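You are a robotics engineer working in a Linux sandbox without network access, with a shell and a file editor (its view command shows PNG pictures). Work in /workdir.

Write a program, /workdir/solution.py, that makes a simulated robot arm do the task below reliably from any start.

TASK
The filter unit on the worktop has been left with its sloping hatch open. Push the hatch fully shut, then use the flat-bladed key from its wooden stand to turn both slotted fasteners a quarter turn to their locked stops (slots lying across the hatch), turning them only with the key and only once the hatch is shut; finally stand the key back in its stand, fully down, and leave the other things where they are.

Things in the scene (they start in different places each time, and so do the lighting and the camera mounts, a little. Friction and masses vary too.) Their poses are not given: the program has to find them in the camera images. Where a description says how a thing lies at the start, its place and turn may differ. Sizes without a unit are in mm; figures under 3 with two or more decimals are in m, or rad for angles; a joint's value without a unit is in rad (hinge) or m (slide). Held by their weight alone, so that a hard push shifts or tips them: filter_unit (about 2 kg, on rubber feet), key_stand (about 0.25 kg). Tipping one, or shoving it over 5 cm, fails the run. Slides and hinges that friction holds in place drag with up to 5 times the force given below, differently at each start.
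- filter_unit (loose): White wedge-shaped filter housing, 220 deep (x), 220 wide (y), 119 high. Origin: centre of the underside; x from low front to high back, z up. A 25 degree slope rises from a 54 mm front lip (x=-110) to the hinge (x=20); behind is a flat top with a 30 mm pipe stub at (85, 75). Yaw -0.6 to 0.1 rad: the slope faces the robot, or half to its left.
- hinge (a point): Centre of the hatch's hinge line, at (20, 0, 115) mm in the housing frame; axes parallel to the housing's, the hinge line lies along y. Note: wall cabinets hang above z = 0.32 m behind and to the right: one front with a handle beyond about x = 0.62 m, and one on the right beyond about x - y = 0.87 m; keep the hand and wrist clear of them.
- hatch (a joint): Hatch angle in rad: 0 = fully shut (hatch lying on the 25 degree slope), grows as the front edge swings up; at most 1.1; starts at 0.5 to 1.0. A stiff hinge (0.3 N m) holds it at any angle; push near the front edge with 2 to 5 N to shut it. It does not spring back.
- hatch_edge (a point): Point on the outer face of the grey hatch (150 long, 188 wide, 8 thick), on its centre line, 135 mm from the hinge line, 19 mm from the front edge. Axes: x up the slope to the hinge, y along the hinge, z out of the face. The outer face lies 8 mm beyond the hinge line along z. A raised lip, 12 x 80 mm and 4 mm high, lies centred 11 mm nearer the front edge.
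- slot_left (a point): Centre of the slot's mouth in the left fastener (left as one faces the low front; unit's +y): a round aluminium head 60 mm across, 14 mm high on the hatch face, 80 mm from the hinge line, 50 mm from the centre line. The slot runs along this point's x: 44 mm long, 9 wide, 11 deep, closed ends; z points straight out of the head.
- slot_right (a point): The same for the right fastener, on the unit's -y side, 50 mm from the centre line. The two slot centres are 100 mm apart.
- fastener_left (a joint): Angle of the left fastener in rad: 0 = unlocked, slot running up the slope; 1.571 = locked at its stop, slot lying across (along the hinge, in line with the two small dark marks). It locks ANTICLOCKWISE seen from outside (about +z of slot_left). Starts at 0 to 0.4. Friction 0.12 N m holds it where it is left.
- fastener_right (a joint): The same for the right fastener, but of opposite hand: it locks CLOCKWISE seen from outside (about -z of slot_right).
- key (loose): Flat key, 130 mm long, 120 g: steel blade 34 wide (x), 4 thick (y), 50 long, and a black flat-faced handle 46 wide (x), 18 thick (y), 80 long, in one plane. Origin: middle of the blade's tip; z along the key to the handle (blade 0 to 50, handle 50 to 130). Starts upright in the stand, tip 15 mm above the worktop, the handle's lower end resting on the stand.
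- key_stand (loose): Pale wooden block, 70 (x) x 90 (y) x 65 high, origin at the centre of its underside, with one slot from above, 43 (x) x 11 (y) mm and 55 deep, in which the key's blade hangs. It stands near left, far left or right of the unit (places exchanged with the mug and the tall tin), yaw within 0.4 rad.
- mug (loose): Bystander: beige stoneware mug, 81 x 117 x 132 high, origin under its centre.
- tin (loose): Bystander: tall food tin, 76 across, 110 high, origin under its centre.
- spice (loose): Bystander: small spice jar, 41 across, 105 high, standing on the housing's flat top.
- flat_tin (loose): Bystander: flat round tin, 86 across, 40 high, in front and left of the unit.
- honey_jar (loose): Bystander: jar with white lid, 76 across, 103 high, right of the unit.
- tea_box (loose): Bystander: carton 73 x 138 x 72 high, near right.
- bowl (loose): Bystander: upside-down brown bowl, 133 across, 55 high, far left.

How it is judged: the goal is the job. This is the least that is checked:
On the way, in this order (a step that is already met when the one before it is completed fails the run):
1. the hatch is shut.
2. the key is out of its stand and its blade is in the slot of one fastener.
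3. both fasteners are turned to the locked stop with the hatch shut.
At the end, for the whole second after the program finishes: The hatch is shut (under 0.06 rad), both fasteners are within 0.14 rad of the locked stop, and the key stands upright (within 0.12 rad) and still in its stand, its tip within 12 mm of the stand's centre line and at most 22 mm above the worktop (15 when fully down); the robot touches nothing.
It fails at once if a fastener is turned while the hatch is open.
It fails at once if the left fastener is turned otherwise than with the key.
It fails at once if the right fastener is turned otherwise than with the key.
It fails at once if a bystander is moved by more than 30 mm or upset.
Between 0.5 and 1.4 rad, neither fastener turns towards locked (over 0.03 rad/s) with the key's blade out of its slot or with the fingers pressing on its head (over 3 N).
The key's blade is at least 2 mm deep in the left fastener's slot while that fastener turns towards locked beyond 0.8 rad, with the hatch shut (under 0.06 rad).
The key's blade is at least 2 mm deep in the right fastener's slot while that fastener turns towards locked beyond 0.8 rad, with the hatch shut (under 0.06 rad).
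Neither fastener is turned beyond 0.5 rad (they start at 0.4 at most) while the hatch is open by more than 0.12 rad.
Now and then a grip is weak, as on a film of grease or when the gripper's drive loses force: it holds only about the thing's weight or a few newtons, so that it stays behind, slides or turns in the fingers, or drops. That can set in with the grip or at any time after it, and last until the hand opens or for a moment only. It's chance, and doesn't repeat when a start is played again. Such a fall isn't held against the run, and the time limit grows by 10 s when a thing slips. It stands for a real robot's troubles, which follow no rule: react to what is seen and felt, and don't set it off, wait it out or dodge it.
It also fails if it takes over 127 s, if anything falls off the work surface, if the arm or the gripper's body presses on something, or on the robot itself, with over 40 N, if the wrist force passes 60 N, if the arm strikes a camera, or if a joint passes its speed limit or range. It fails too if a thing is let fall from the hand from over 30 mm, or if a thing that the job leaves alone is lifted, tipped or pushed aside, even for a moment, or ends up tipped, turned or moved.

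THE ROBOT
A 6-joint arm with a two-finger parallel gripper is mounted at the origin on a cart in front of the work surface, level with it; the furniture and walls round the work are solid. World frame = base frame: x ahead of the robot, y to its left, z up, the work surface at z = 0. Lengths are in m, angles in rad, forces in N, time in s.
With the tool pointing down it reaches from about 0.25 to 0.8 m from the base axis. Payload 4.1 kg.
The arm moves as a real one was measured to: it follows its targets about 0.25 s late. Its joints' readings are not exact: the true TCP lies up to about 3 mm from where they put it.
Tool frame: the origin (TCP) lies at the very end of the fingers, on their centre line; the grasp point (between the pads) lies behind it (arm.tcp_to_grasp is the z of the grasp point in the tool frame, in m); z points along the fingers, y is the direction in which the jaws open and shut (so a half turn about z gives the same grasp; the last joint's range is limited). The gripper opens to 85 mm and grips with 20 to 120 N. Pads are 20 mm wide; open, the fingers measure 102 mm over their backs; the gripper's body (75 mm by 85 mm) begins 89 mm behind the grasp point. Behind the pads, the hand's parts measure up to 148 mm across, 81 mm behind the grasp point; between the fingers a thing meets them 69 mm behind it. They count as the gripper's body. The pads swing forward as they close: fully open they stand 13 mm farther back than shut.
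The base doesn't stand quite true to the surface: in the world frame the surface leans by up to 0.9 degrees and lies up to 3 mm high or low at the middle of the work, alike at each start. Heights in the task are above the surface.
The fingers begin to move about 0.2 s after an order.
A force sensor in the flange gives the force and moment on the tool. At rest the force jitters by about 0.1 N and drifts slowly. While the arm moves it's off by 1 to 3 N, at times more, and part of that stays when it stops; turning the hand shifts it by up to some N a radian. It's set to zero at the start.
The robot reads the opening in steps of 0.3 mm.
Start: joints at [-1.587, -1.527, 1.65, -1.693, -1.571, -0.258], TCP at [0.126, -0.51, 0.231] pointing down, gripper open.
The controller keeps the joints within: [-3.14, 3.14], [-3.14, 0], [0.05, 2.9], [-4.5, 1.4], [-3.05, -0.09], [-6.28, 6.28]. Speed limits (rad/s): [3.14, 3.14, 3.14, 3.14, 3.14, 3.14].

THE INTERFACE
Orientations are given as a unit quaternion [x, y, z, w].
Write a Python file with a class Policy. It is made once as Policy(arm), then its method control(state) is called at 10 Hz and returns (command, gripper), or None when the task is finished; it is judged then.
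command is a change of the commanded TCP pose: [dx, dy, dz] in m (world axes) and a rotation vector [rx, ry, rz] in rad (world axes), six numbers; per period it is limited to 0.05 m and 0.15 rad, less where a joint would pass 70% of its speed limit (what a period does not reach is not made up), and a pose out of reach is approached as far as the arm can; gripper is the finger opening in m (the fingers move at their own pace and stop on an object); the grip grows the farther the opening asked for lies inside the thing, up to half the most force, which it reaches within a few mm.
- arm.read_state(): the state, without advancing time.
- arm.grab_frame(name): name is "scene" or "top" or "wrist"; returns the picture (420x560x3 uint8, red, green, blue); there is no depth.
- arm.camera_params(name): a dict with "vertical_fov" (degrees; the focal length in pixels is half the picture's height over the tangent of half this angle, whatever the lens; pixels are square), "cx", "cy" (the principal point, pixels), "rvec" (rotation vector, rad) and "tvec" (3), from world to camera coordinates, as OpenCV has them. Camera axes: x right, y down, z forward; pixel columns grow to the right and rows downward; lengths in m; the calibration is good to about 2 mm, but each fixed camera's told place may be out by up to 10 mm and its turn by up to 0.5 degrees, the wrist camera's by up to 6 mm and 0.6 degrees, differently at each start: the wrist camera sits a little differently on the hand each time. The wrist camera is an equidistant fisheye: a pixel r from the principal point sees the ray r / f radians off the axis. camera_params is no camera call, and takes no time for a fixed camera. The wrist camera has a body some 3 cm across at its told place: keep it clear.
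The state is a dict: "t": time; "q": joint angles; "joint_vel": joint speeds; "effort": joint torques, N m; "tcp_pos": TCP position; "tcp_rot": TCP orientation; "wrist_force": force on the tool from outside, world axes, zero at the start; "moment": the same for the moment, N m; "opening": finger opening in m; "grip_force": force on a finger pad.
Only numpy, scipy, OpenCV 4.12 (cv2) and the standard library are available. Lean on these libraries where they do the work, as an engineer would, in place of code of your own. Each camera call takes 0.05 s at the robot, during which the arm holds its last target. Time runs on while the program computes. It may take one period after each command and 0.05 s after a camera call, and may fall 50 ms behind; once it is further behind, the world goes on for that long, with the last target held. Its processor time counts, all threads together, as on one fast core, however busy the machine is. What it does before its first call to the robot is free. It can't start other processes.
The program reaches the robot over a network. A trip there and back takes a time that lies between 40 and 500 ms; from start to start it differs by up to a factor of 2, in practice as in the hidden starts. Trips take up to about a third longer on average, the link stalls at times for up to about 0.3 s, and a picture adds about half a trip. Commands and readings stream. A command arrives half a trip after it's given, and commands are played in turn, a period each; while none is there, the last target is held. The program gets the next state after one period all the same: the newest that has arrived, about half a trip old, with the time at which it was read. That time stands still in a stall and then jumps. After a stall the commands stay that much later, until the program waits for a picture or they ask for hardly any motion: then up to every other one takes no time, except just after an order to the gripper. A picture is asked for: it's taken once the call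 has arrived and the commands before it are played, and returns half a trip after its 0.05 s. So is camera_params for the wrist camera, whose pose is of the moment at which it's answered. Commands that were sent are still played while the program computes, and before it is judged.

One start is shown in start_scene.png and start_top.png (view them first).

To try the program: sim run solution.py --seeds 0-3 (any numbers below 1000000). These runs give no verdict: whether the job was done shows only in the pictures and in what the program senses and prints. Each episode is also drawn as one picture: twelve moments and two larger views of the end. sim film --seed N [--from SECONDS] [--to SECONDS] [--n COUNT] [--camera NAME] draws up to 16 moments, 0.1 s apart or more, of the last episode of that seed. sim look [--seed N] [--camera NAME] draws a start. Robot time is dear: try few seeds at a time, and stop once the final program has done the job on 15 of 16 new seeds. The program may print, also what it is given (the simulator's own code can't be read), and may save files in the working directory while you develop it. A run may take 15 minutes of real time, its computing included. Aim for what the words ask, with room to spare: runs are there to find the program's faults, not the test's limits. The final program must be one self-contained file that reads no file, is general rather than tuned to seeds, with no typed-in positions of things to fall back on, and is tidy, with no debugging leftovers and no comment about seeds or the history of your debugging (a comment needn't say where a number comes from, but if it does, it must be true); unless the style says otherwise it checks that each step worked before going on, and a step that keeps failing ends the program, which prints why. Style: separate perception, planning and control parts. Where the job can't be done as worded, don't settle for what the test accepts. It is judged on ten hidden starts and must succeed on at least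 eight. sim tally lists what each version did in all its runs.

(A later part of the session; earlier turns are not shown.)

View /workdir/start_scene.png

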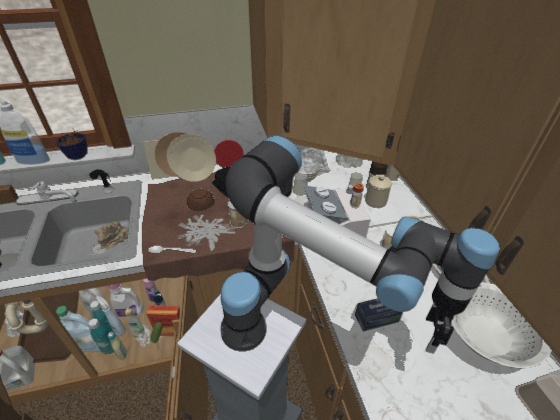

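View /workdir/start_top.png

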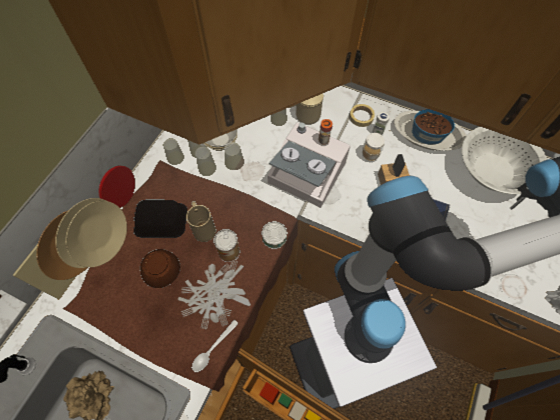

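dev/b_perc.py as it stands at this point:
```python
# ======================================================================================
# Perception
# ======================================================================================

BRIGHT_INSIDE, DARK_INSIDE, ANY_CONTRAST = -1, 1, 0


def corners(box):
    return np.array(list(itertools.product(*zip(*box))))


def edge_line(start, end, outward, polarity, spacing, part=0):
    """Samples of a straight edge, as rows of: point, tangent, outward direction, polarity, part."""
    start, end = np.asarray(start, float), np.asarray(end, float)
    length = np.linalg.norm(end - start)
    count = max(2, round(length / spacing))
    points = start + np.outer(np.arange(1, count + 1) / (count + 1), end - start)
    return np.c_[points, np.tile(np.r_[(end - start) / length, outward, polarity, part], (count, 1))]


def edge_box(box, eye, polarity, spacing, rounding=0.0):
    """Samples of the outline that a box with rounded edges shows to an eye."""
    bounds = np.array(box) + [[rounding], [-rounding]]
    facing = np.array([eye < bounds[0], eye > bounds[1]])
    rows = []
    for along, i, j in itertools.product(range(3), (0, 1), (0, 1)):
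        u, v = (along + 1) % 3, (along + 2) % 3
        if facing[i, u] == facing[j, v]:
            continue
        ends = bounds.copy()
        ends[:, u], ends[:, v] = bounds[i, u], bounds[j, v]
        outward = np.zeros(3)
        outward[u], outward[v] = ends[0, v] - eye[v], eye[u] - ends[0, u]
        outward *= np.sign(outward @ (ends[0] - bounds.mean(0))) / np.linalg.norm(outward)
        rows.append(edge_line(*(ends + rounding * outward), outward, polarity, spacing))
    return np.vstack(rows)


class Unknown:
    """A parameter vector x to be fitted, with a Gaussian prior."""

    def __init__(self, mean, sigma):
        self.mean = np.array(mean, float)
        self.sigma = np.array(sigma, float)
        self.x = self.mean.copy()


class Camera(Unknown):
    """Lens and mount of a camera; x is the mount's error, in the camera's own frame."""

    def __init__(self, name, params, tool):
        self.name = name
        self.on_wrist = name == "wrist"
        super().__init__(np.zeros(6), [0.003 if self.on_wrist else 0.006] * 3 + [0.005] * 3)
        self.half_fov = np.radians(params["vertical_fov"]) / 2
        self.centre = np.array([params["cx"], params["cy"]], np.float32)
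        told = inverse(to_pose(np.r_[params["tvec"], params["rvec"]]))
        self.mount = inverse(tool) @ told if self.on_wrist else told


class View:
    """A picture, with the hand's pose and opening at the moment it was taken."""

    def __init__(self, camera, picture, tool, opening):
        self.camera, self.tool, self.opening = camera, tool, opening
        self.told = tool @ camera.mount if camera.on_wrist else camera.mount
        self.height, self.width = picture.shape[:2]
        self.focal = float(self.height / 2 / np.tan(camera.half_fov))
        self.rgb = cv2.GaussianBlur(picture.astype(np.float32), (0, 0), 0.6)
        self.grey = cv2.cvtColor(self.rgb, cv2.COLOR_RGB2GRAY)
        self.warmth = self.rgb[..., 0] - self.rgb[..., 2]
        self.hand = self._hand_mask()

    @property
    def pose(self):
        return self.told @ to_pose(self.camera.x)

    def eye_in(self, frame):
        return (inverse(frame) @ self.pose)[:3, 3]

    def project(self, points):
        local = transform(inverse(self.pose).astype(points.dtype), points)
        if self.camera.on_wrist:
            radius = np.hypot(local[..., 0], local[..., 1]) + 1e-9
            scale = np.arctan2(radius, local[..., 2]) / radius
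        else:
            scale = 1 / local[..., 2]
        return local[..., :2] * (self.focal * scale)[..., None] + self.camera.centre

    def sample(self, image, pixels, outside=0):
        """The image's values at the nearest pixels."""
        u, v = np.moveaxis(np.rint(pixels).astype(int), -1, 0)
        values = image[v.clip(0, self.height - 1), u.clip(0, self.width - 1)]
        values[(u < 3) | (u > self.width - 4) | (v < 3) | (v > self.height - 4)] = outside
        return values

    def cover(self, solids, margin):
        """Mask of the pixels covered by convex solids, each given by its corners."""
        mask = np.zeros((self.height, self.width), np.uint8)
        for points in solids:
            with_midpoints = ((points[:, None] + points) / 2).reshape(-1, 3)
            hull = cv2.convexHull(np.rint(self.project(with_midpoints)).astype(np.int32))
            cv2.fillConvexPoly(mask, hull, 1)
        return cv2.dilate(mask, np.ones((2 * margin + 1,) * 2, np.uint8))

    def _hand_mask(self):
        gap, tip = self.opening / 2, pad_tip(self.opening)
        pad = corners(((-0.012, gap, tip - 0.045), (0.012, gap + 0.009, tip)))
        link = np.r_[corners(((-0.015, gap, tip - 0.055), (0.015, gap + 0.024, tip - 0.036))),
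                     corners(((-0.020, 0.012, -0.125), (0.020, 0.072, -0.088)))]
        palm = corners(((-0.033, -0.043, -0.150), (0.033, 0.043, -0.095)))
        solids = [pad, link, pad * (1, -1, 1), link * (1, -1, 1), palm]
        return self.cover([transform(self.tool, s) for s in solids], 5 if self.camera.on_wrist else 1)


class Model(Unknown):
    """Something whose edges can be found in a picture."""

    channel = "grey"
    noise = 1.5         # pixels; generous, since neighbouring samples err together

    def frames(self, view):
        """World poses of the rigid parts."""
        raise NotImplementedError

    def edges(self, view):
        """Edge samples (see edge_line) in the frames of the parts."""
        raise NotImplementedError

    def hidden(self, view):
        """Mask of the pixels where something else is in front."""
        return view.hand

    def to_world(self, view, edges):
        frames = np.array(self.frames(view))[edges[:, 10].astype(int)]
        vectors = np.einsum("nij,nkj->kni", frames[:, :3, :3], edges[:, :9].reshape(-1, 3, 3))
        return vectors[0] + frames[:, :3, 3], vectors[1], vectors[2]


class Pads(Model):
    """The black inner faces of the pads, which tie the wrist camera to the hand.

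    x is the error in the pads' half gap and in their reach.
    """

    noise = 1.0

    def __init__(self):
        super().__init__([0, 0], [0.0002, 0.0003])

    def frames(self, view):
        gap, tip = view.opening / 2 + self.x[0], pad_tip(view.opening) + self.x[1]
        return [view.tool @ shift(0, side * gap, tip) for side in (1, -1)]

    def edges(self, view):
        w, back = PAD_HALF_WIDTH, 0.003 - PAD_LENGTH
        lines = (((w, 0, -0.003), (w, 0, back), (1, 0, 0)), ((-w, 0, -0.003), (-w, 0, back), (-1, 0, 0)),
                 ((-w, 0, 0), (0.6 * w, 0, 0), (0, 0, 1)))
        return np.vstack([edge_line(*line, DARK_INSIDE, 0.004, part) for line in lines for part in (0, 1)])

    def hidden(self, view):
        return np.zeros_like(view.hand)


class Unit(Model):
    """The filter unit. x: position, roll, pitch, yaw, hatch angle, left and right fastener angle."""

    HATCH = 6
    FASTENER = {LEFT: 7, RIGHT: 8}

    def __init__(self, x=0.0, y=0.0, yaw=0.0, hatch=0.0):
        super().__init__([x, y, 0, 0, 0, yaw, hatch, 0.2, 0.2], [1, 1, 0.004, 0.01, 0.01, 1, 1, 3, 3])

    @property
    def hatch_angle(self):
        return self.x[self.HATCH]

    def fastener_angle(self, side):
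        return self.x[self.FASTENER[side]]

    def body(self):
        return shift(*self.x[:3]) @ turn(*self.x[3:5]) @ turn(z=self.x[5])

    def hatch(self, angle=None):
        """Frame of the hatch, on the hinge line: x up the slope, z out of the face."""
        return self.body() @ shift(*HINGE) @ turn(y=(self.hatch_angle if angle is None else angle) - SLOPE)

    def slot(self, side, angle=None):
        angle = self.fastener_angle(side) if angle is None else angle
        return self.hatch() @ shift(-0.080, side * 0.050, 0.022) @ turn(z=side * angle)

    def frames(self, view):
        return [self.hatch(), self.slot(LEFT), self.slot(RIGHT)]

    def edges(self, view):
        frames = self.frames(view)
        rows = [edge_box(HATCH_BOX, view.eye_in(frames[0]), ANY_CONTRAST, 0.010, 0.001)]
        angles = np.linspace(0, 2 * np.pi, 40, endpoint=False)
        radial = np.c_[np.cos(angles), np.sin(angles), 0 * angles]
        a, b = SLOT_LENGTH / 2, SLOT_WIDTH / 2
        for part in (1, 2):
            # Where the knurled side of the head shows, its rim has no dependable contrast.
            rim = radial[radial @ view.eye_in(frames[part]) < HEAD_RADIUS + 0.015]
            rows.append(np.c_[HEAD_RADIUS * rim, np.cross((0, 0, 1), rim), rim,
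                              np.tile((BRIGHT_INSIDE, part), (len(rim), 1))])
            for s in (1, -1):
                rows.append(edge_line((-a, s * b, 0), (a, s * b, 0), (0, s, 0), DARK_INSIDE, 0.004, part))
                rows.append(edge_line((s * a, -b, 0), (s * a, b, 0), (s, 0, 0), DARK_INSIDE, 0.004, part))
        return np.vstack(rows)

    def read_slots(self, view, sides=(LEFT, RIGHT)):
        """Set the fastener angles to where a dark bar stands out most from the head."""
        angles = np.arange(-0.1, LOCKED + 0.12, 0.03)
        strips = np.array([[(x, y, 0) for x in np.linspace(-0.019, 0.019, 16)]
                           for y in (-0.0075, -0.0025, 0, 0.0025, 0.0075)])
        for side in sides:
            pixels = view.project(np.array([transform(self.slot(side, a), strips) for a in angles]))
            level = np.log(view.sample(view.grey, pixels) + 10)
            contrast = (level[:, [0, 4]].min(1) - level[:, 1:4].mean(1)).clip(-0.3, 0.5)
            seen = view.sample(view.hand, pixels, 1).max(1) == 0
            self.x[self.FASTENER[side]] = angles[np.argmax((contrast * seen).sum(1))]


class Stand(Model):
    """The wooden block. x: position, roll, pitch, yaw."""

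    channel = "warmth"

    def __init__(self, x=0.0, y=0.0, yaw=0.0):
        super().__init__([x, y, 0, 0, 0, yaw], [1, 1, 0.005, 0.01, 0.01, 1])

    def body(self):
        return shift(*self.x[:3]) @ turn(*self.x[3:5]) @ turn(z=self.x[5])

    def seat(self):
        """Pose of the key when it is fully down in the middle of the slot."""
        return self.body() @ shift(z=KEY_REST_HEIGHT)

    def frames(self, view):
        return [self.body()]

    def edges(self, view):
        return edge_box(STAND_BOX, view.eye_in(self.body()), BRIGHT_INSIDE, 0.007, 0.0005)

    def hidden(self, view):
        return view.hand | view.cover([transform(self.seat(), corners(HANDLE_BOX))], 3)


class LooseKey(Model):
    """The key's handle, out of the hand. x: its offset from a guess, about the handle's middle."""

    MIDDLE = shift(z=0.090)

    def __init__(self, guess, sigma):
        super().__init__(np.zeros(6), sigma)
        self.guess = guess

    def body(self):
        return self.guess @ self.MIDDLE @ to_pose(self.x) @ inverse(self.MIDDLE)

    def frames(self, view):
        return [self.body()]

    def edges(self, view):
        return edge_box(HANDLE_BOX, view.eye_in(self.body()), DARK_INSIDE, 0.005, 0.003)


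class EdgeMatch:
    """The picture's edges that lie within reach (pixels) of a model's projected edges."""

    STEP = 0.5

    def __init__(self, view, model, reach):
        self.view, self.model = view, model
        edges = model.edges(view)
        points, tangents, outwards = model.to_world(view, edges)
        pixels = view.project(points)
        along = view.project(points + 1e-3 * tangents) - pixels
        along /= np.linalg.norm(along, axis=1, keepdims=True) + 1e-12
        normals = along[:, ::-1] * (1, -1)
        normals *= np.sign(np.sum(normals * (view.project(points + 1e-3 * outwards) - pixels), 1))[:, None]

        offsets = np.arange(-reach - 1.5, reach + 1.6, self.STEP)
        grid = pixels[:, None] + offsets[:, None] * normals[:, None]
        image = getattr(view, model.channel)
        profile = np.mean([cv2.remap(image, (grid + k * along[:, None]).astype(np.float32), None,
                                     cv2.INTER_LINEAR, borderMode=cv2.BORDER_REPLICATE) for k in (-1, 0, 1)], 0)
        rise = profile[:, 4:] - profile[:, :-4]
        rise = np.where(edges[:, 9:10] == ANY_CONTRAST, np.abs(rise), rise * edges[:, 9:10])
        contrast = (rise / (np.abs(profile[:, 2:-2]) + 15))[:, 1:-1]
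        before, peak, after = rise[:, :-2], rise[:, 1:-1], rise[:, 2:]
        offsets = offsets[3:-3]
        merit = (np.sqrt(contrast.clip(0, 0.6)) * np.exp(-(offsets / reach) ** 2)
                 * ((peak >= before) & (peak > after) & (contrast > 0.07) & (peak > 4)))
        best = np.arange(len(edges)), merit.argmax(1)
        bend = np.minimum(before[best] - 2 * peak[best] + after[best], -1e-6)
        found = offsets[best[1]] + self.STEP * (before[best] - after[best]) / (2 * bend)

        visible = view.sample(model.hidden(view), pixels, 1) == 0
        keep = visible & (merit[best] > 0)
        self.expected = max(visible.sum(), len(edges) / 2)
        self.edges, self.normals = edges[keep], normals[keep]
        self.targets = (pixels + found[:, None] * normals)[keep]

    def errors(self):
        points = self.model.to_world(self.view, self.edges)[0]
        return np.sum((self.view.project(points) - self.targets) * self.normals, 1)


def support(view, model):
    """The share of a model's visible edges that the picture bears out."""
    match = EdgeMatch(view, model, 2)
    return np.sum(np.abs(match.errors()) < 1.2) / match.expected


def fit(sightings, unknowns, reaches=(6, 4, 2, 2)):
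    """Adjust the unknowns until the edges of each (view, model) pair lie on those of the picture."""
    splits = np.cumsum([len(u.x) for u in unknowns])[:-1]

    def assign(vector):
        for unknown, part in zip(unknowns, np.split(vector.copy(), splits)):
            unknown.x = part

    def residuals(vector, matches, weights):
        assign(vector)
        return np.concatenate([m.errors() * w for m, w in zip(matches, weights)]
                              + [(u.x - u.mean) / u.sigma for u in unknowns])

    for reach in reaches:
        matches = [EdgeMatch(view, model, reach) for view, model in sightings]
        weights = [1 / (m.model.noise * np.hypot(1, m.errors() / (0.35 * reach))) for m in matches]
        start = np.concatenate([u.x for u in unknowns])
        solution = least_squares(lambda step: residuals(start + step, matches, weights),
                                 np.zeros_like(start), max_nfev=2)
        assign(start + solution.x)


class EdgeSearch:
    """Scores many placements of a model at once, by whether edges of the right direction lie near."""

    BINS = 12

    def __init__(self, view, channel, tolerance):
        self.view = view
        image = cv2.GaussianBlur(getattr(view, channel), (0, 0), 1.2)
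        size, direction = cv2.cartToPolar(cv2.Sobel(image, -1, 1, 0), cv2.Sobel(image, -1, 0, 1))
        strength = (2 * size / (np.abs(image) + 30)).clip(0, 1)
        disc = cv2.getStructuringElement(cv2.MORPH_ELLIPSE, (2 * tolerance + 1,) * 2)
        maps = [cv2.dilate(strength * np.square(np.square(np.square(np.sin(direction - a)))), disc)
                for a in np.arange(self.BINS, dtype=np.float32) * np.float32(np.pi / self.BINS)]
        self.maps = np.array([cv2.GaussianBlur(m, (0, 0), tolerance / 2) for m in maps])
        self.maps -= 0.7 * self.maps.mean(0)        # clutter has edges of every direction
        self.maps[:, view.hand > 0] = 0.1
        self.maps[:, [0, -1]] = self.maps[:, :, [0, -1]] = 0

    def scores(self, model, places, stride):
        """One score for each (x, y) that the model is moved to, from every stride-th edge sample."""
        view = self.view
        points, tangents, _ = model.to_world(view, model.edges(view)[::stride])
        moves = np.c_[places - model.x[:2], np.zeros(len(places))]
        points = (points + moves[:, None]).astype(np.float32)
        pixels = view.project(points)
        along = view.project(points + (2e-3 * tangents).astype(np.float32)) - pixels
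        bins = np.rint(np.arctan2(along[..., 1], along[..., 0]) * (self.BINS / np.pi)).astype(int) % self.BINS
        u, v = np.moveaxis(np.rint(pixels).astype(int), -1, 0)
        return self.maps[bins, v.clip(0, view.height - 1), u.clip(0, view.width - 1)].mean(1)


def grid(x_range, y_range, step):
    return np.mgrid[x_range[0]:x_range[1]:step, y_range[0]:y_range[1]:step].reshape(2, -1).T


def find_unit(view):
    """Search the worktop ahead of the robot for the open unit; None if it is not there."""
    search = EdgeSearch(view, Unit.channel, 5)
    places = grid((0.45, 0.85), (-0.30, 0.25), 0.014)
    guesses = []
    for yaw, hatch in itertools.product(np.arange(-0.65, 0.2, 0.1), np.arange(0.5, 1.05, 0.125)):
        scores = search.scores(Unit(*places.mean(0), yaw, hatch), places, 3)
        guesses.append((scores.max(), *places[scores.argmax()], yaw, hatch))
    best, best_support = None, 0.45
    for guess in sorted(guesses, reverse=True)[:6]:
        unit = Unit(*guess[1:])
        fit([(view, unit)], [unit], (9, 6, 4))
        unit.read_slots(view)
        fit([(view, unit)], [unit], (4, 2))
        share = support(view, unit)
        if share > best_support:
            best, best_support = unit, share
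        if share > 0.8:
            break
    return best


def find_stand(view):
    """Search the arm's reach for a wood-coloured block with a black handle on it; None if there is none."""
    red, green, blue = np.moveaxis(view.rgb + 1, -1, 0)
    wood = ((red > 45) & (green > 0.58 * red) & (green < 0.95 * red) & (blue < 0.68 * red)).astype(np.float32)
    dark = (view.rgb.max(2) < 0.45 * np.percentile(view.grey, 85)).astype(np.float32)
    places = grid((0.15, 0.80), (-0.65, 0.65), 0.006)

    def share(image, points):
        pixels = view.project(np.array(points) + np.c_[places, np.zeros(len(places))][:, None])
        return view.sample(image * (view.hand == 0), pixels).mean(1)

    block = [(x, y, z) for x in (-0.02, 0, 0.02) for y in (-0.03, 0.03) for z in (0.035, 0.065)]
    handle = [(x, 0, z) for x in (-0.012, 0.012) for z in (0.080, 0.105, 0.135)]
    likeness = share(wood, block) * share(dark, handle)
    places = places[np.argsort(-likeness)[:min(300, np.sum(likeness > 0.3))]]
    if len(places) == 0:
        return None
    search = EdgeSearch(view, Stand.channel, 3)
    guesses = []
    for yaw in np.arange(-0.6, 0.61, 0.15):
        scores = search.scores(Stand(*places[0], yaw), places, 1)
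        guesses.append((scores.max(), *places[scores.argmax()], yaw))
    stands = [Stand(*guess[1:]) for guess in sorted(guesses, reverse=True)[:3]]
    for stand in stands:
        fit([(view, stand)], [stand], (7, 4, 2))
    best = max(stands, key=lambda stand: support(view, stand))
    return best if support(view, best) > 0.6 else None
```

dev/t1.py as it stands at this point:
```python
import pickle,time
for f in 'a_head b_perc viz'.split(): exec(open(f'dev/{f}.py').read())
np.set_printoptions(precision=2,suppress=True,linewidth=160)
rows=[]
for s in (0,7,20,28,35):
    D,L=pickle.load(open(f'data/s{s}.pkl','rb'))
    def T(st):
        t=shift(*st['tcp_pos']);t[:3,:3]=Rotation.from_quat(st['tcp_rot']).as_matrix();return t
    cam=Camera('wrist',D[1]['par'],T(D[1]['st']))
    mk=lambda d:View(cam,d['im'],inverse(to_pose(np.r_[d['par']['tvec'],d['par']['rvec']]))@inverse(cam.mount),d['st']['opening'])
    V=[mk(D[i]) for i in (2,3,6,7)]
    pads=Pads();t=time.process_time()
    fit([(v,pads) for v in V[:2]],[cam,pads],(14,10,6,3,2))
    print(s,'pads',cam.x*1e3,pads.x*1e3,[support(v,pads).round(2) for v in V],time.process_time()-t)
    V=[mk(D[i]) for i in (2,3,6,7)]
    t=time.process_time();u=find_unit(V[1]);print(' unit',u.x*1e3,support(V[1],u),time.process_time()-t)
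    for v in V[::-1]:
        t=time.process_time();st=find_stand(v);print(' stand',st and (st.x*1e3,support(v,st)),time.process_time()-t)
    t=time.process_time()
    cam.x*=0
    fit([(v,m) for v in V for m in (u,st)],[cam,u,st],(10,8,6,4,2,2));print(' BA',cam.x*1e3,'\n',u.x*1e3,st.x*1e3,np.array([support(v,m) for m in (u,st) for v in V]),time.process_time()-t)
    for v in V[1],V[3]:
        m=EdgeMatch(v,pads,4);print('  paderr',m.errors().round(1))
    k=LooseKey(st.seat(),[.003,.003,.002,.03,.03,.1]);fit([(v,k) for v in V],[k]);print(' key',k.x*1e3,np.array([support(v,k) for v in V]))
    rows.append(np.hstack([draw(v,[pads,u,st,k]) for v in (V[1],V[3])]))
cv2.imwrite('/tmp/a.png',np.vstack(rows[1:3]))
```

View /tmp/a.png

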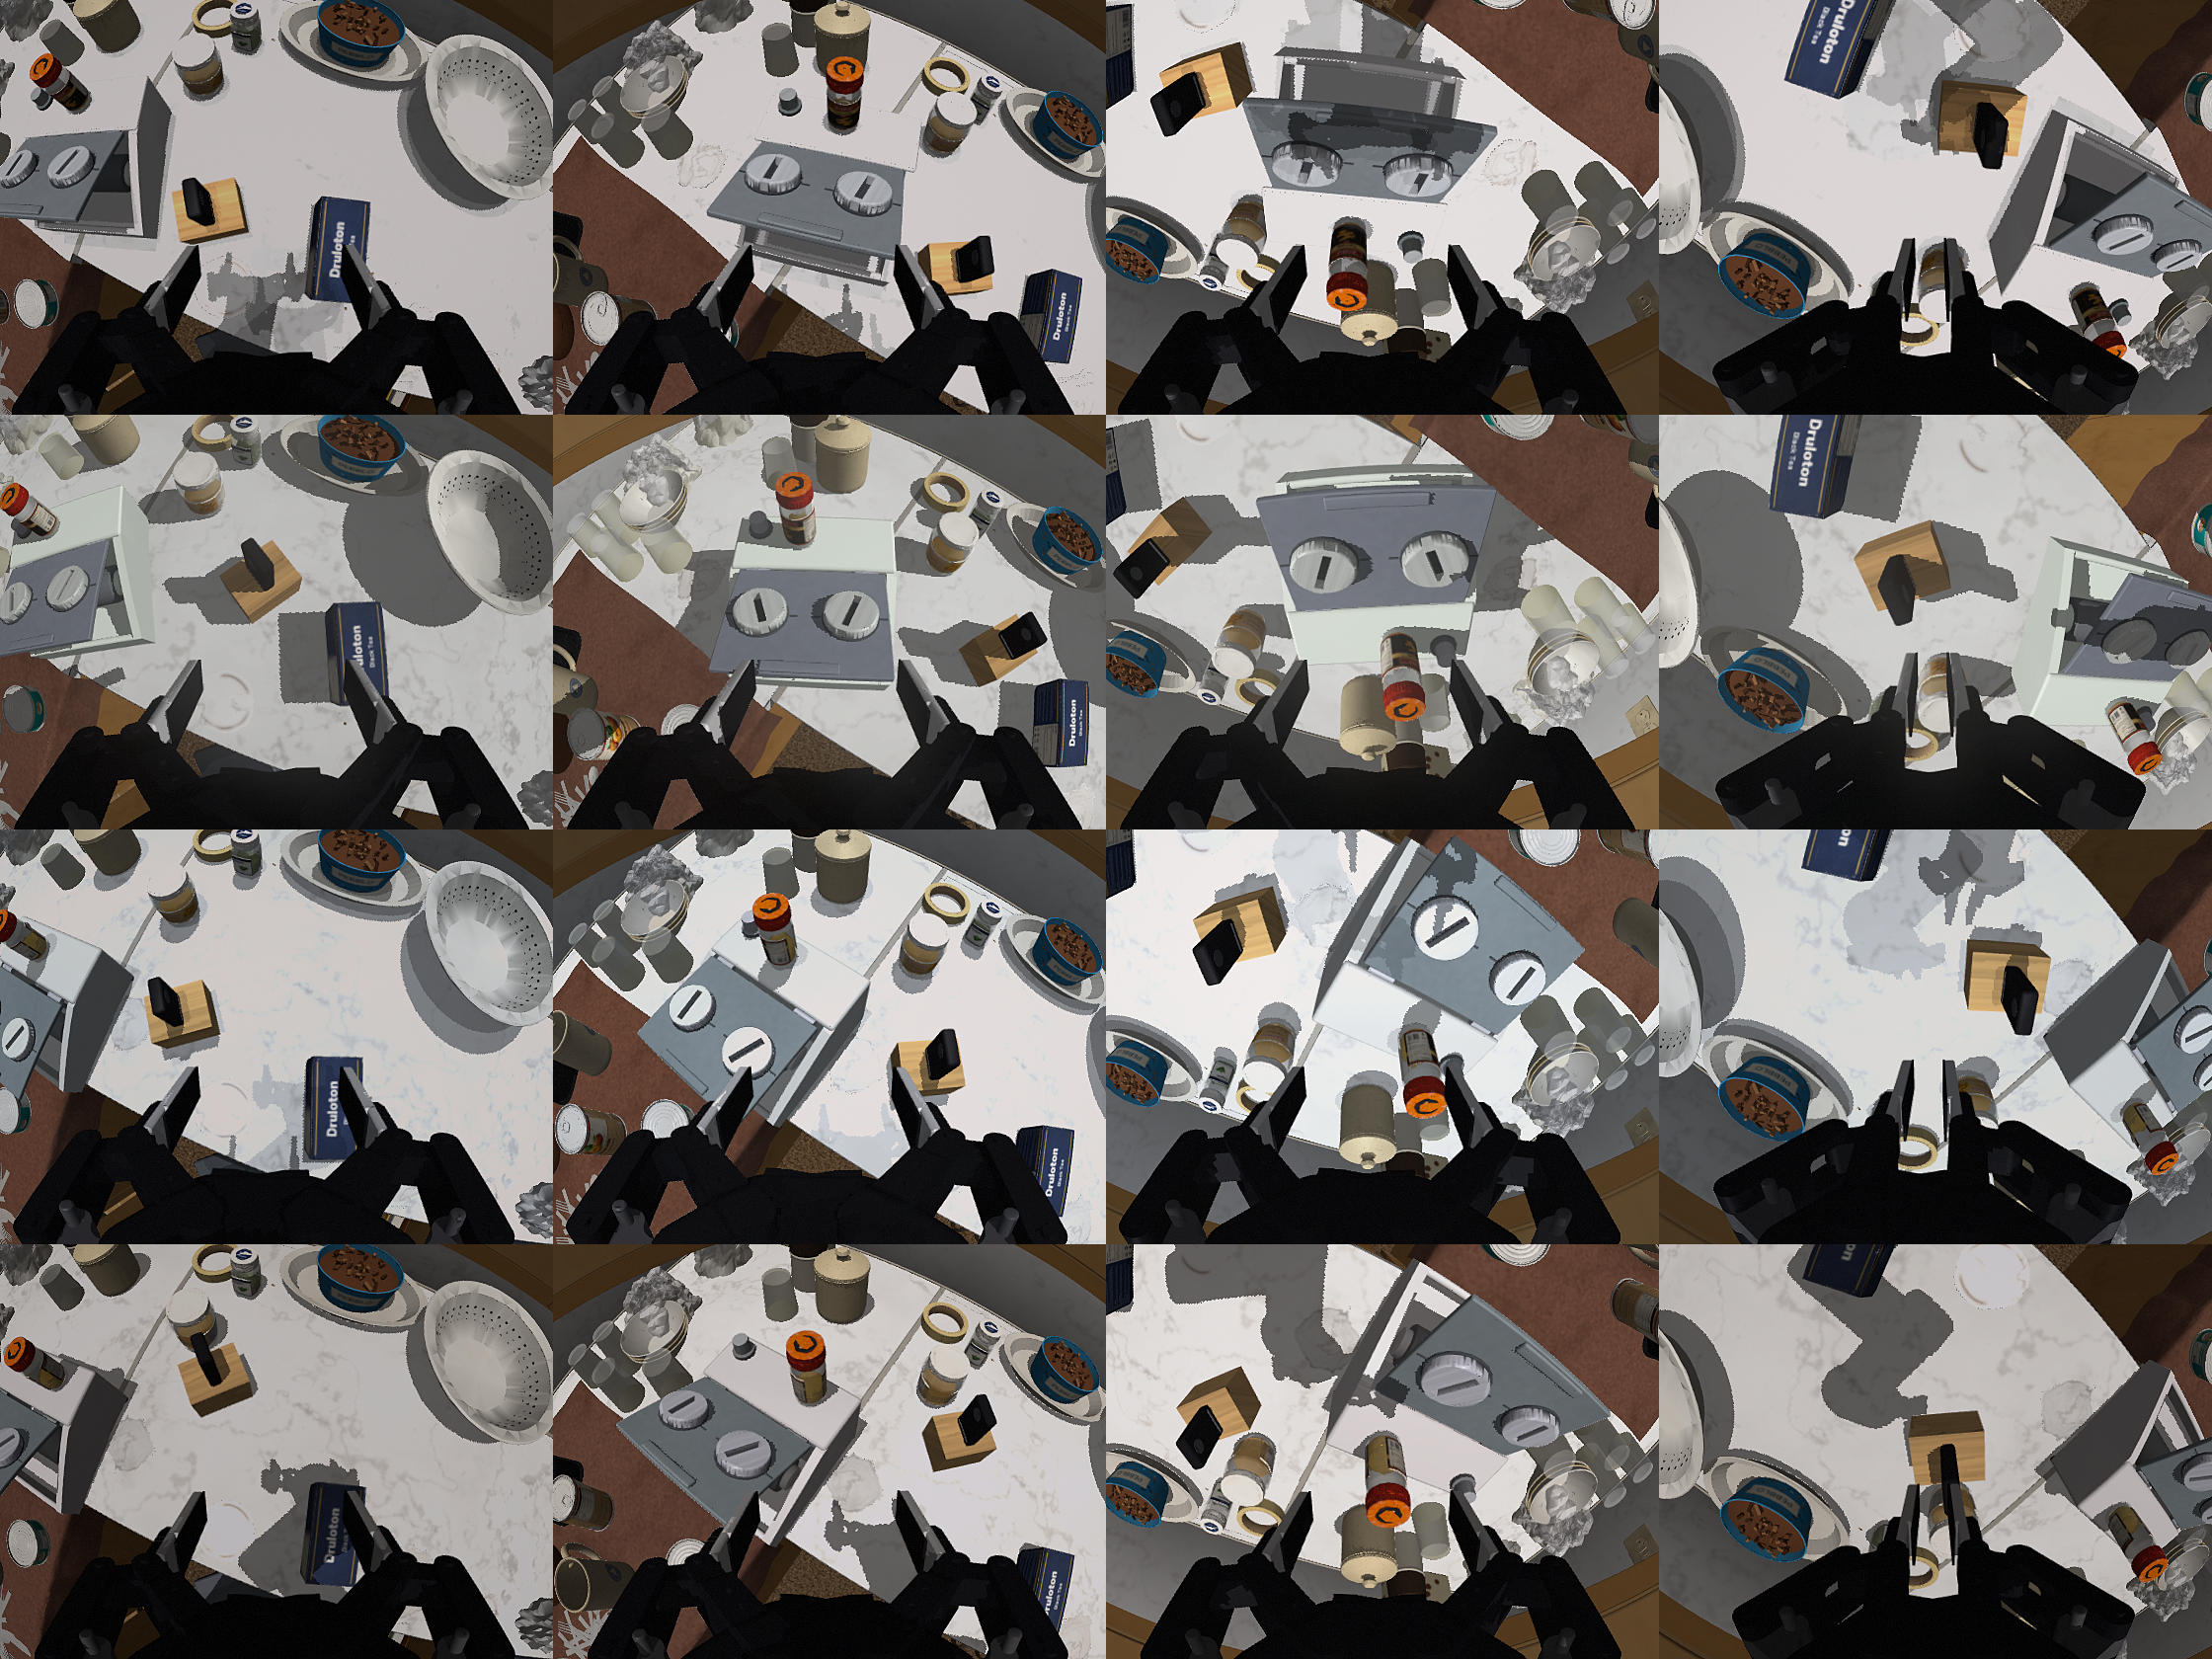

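```bash
cd /workdir; python3 - <<'E'
s=open('dev/b_perc.py').read()
s=s.replace("np.arange(-0.65, 0.2, 0.1)","np.arange(-1.1, 0.45, 0.11)").replace("np.arange(-0.6, 0.61, 0.15)","np.arange(-0.9, 0.91, 0.15)")
s=s.replace("places = grid((0.45, 0.85), (-0.30, 0.25), 0.014)","places = grid((0.42, 0.80), (-0.28, 0.22), 0.014)")
s=s.replace("np.zeros(6), [0.003 if self.on_wrist else 0.006] * 3 + [0.005] * 3)","np.zeros(7), [0.003 if self.on_wrist else 0.006] * 3 + [0.005] * 4)")
s=s.replace("x is the mount's error, in the camera's own frame.","x: the mount's error in the camera's frame, the focal length's error.").replace("camera; x:","camera. x:")
s=s.replace("(self.focal * scale)","(self.focal * float(1 + self.camera.x[6]) * scale)")
open('dev/b_perc.py','w').write(s)
s=open('dev/t1.py').read()
s=s.replace("    for v in V[1],V[3]:","    fit([(v,m) for v in V for m in (u,st,pads)],[cam,u,st,pads],(4,2,2));print(' BA+',cam.x*1e3,pads.x*1e3,'\\n',u.x*1e3,st.x*1e3,np.array([support(v,m) for m in (u,st) for v in V]))\n    for v in V[1],V[3]:")
s=s.replace("print('  paderr',m.errors().round(1))","print('  paderr',np.array([e.mean() for e in np.split(m.errors(),[8,16,24,32,36])]))")
open('dev/t1.py','w').write(s)
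E
OMP_NUM_THREADS=1 python3 dev/t1.py | grep -v stand
```

View /tmp/a.png

```text
0 pads [-2.69 -3.01  1.56  2.    2.14  3.74  0.82] [ 0.03 -0.02] [np.float64(0.98), np.float64(1.0), np.float64(1.0), np.float64(0.6)] 0.023927758999999993
 unit [ 608.76  -46.54    3.11   -4.32    2.94 -670.38  634.5    25.4   417.71] 0.8284023668639053 0.47581396200000003
 BA [-2.48 -5.42  1.71  0.23  5.41  7.3   5.34] 
 [ 608.19  -49.06    1.19   -9.89    7.75 -675.53  678.61   46.27  402.22] [ 444.45 -325.97   -0.17   -3.75   -4.55  -51.96] [0.84 0.78 0.8  0.82 1.   0.96 1.   0.98] 0.3696419820000001
 BA+ [-3.59 -2.29  0.29  7.9   8.24  7.65  4.58] [0.19 0.07] 
 [ 607.31  -48.28    1.9    -7.84    5.94 -669.24  698.67   53.88  396.04] [ 443.7  -326.04    1.9    -4.88   -3.53  -51.98] [0.93 0.82 0.85 0.89 1.   0.91 1.   1.  ]
  paderr [-0.09 -0.14 -0.04  0.19  0.14 -0.21]
  paderr [-1.75 -1.29 -0.23 -0.22 -0.25 -0.38]
 key [ -0.52   0.47   0.17 -13.74 -13.24 -39.61] [0.94 1.   1.   0.98]
7 pads [ 0.32 -0.45  1.85  0.9   1.97  1.19  1.02] [ 0.06 -0.02] [np.float64(1.0), np.float64(1.0), np.float64(1.0), np.float64(0.6)] 0.022928088999999874
 unit [ 576.39  -59.72   -1.48   -7.13    3.55 -439.88  964.66   30.33  206.88] 0.9447852760736196 0.4709511810000002
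 BA [ 1.47 -1.51  1.05  4.73 -2.51  6.94  5.15] 
 [ 578.19  -59.44    0.04   -5.71    2.69 -441.51  966.74   31.23  201.54] [ 428.31 -212.82    1.14    2.33   -5.24 -173.76] [0.79 0.94 0.93 0.79 0.91 0.28 0.96 0.98] 0.36097654899999965
 BA+ [ 1.25  0.91  0.59 10.92 -1.77  5.78  3.07] [0.3  0.08] 
 [ 577.45  -59.26    1.36   -5.91    2.59 -439.96  969.64   32.2   201.42] [ 427.43 -212.87    3.29    3.32   -2.69 -172.28] [0.8  0.92 0.92 0.78 0.91 0.28 0.96 0.98]
  paderr [-0.31  0.04 -0.01  0.43 -0.16 -0.03]
  paderr [-1.62 -1.16 -0.61 -0.26 -0.65 -0.28]
 key [ -0.73   0.53  -0.72  -7.03 -10.6   35.05] [1.   0.96 0.96 0.94]
20 pads [-1.61 -0.22  2.81  0.96  2.82  0.22  1.41] [ 0.05 -0.03] [np.float64(1.0), np.float64(1.0), np.float64(1.0), np.float64(0.7)] 0.02353921899999989
 unit [ 580.79  -35.77    0.49   -1.49    0.32 -243.01  708.92  360.1   333.42] 0.875 0.5639454070000003
 BA [-0.62 -1.71  2.59  3.68  1.01  5.36  7.48] 
 [ 582.35  -37.01    1.31   -4.      0.85 -246.4   717.34  358.48  354.98] [ 460.42 -304.58    0.09   -4.59   -4.88  228.16] [0.75 0.86 0.87 0.49 1.   1.   1.   1.  ] 0.3774587650000001
 BA+ [-1.38  1.23  1.55 10.59  3.12  4.71  5.63] [0.12 0.07] 
 [ 581.59  -36.64    3.     -2.36    0.21 -243.94  722.57  360.13  352.6 ] [ 459.66 -304.51    2.45   -4.58   -4.29  229.28] [0.69 0.9  0.85 0.47 0.95 1.   1.   1.  ]
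  paderr [-0.53  0.19 -0.07  0.42 -0.12 -0.21]
  paderr [-1.64 -1.5  -0.37 -0.21 -0.47 -0.3 ]
 key [ -0.18   0.41  -0.05 -12.08  -8.05 -33.77] [1.   1.   0.98 0.96]
28 pads [ 1.29  3.22 -0.6  -2.02  1.91 -0.83 -0.16] [0.03 0.01] [np.float64(1.0), np.float64(1.0), np.float64(1.0), np.float64(0.6)] 0.02338564899999973
 unit [ 595.23   38.09   -1.22    5.49   -5.6  -821.09  467.55   89.81  363.39] 0.9230769230769231 0.6083608229999999
 BA [ 2.2   1.57  0.73 -5.1  -2.78  2.18  5.55] 
 [ 592.15   36.22   -2.12   -4.75    5.64 -834.27  510.43  135.73  349.15] [ 474.41 -183.82    0.05    0.88   -5.08 -136.64] [0.93 0.89 0.89 0.99 0.93 0.5  0.98 0.96] 0.3497727149999994
 BA+ [ 2.16  3.07 -1.58 -2.3  -2.37  0.64  4.9 ] [0.11 0.07] 
 [ 590.55   36.3     0.27   -5.99    6.54 -833.19  512.37  137.74  347.86] [ 473.16 -183.68    2.77    1.02   -3.5  -135.61] [0.97 0.88 0.9  0.98 0.93 0.5  0.98 0.96]
  paderr [-0.22  0.22 -0.04  0.2  -0.19 -0.01]
  paderr [-2.14 -1.23 -0.33 -0.04 -0.05 -0.13]
 key [ -0.28   0.59  -1.08  -4.59 -10.96  30.32] [1.   1.   0.98 1.  ]
35 pads [-2.03 -2.1  -3.02  0.94  1.57  2.85 -1.7 ] [-0.07  0.02] [np.float64(0.98), np.float64(0.98), np.float64(1.0), np.float64(0.6)] 0.023021858999999978
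 unit [ 598.18   51.41   -2.56    6.15   -5.93 -804.55  911.88  -33.09  385.82] 0.8734177215189873 0.4720102310000005
 BA [-1.68 -4.44 -1.73 -0.39  3.23  7.86  1.43] 
 [ 598.51   48.73   -3.68    0.79   -0.15 -811.62  933.67  -11.86  369.26] [ 537.85 -260.64    1.12   -5.48   -4.18  -15.56] [0.4  0.84 0.85 0.58 1.   1.   1.   1.  ] 0.35551609699999975
 BA+ [-2.7  -1.7  -4.25  5.29  5.98  5.77 -0.25] [0.19 0.12] 
 [ 595.67   48.36   -0.19   -1.86    1.99 -809.59  939.88    0.41  373.31] [ 536.62 -260.44    4.5    -6.37   -3.57  -12.53] [0.43 0.74 0.85 0.56 1.   1.   1.   1.  ]
  paderr [-0.14 -0.18  0.05  0.16 -0.59 -0.24]
  paderr [-1.63 -1.44 -0.24 -0.23 -0.1  -0.22]
 key [ -0.26   0.21  -0.42  -6.61 -10.21  -1.22] [1. 1. 1. 1.]
```

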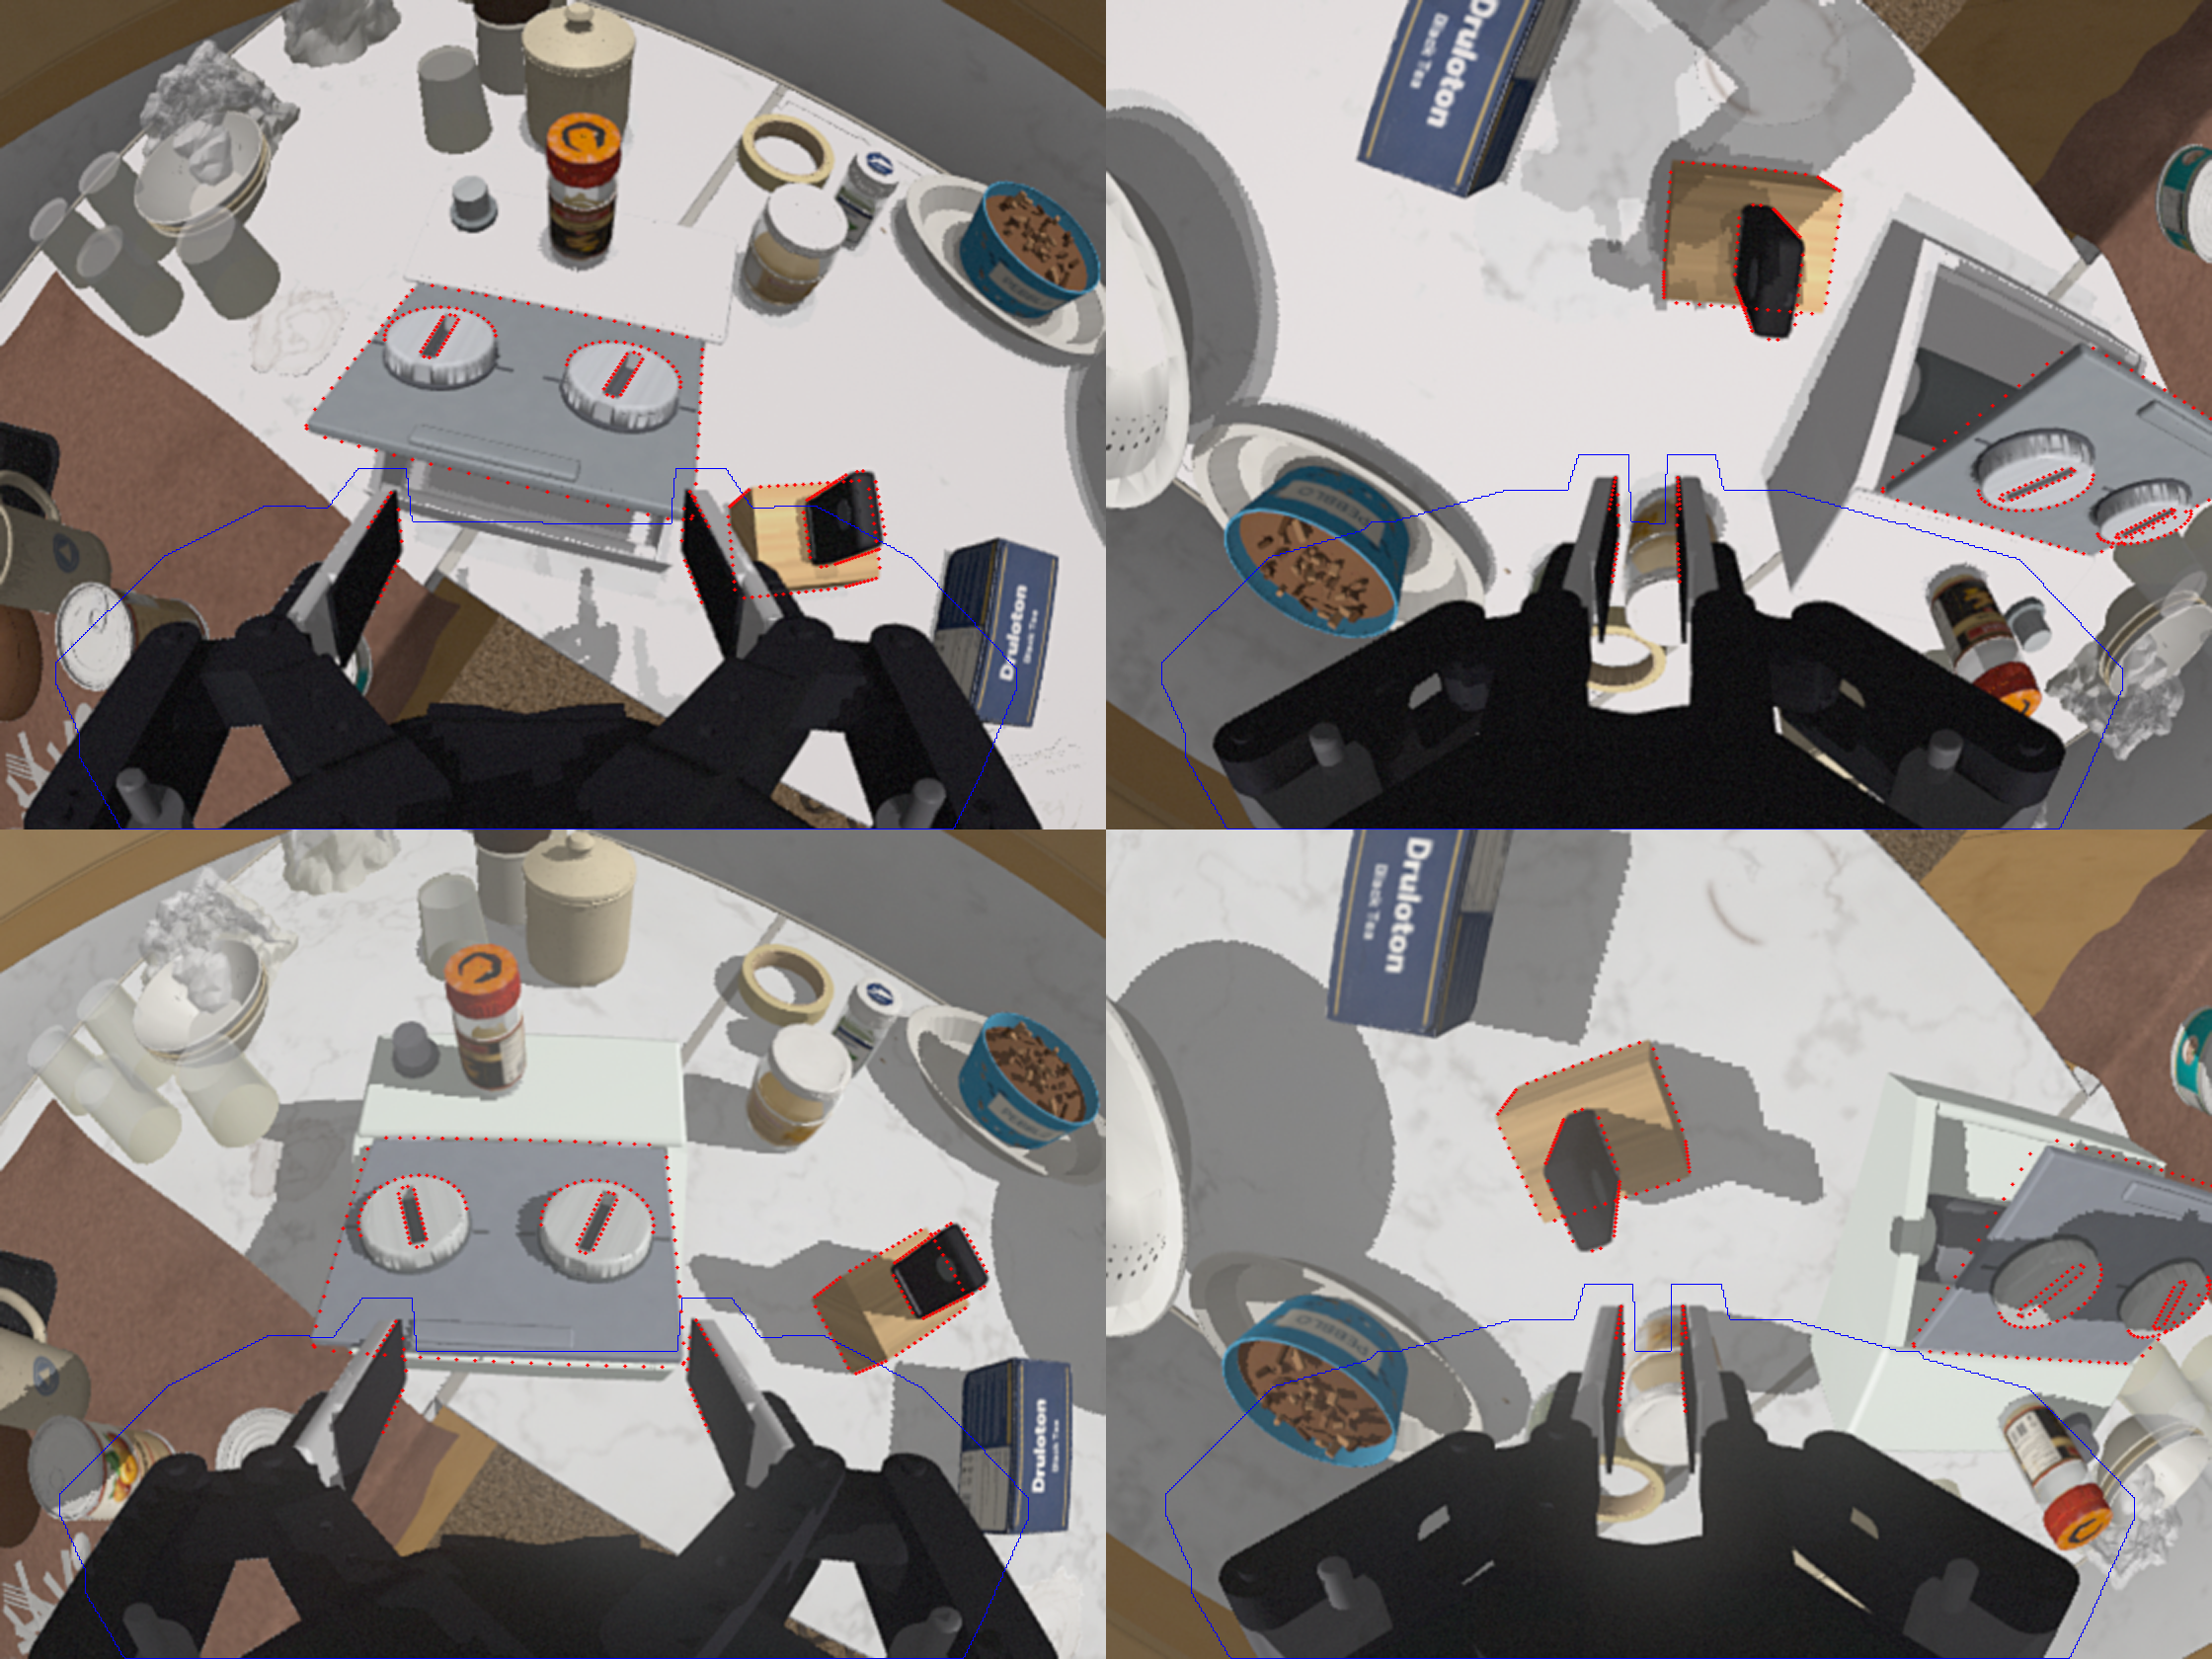

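```bash
cd /workdir; cat > dev/t2.py <<'E'
import pickle,numpy as np
from scipy.spatial.transform import Rotation
np.set_printoptions(precision=3,suppress=True,linewidth=160)
for s in (0,7,20,28,35):
    D,L=pickle.load(open(f'data/s{s}.pkl','rb'))
    R=Rotation.from_quat([l[0]['tcp_rot'] for l in L]).as_matrix();F=np.array([l[0]['wrist_force'] for l in L]);M=np.array([l[0]['moment'] for l in L])
    I=np.tile(np.eye(3),(len(R),1,1));G=np.cross([0,0,1],R,axis=1) if 0 else np.array([[0,-1,0],[1,0,0],[0,0,0]])@R
    for Y,A in ((F,np.concatenate([R,I],2)),(M,np.concatenate([R,I,G],2))):
        x=np.linalg.lstsq(A.reshape(-1,A.shape[2]),Y.ravel(),rcond=None)[0];print(s,x,(Y-A@x).std(0),abs(Y-A@x).max(0))
    A=np.c_[R.reshape(-1,9),np.ones(len(R))];Y=np.c_[F,M];print('  gen',(Y-A@np.linalg.lstsq(A,Y,rcond=None)[0]).std(0))
E
python3 dev/t2.py
```

```text
0 [-9.07  -4.053  0.712 -2.092 -9.833  0.539] [0.515 0.533 0.45 ] [1.952 1.485 1.539]
0 [ 0.014 -0.239  0.037 -0.365  0.081 -0.019  0.087  0.128  1.68 ] [0.034 0.018 0.026] [0.089 0.051 0.061]
  gen [0.497 0.453 0.427 0.025 0.015 0.013]
7 [-0.821 -3.326 -2.67  -3.304 -1.728 -2.689] [0.481 0.432 0.486] [1.836 1.15  1.381]
7 [ 0.092  0.117  0.045 -0.07   0.094  0.046  0.14  -0.004  1.718] [0.031 0.016 0.016] [0.084 0.04  0.048]
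  gen [0.437 0.404 0.446 0.025 0.014 0.014]
20 [-7.348 -0.008 -4.134  1.636 -7.186 -3.873] [0.492 0.517 0.428] [1.35  1.606 1.29 ]
20 [ 0.134 -0.462  0.065 -0.033  0.01  -0.081 -0.431 -0.125  1.628] [0.038 0.017 0.06 ] [0.139 0.082 0.148]
  gen [0.459 0.398 0.41  0.026 0.014 0.015]
28 [ 1.494 -0.827 -4.677 -1.331  1.072 -4.395] [0.446 0.446 0.387] [1.19  1.419 0.936]
28 [-0.115  0.123  0.026 -0.057 -0.031  0.042  0.154  0.081  1.601] [0.033 0.015 0.017] [0.083 0.045 0.054]
  gen [0.414 0.385 0.359 0.024 0.011 0.014]
35 [ 2.571  0.549 -7.642 -0.267  2.554 -7.713] [0.447 0.539 0.46 ] [1.51  1.496 1.235]
35 [-0.027  0.33   0.049  0.062  0.003  0.085  0.236 -0.006  2.033] [0.034 0.017 0.024] [0.096 0.046 0.073]
  gen [0.41  0.471 0.43  0.026 0.013 0.015]
```

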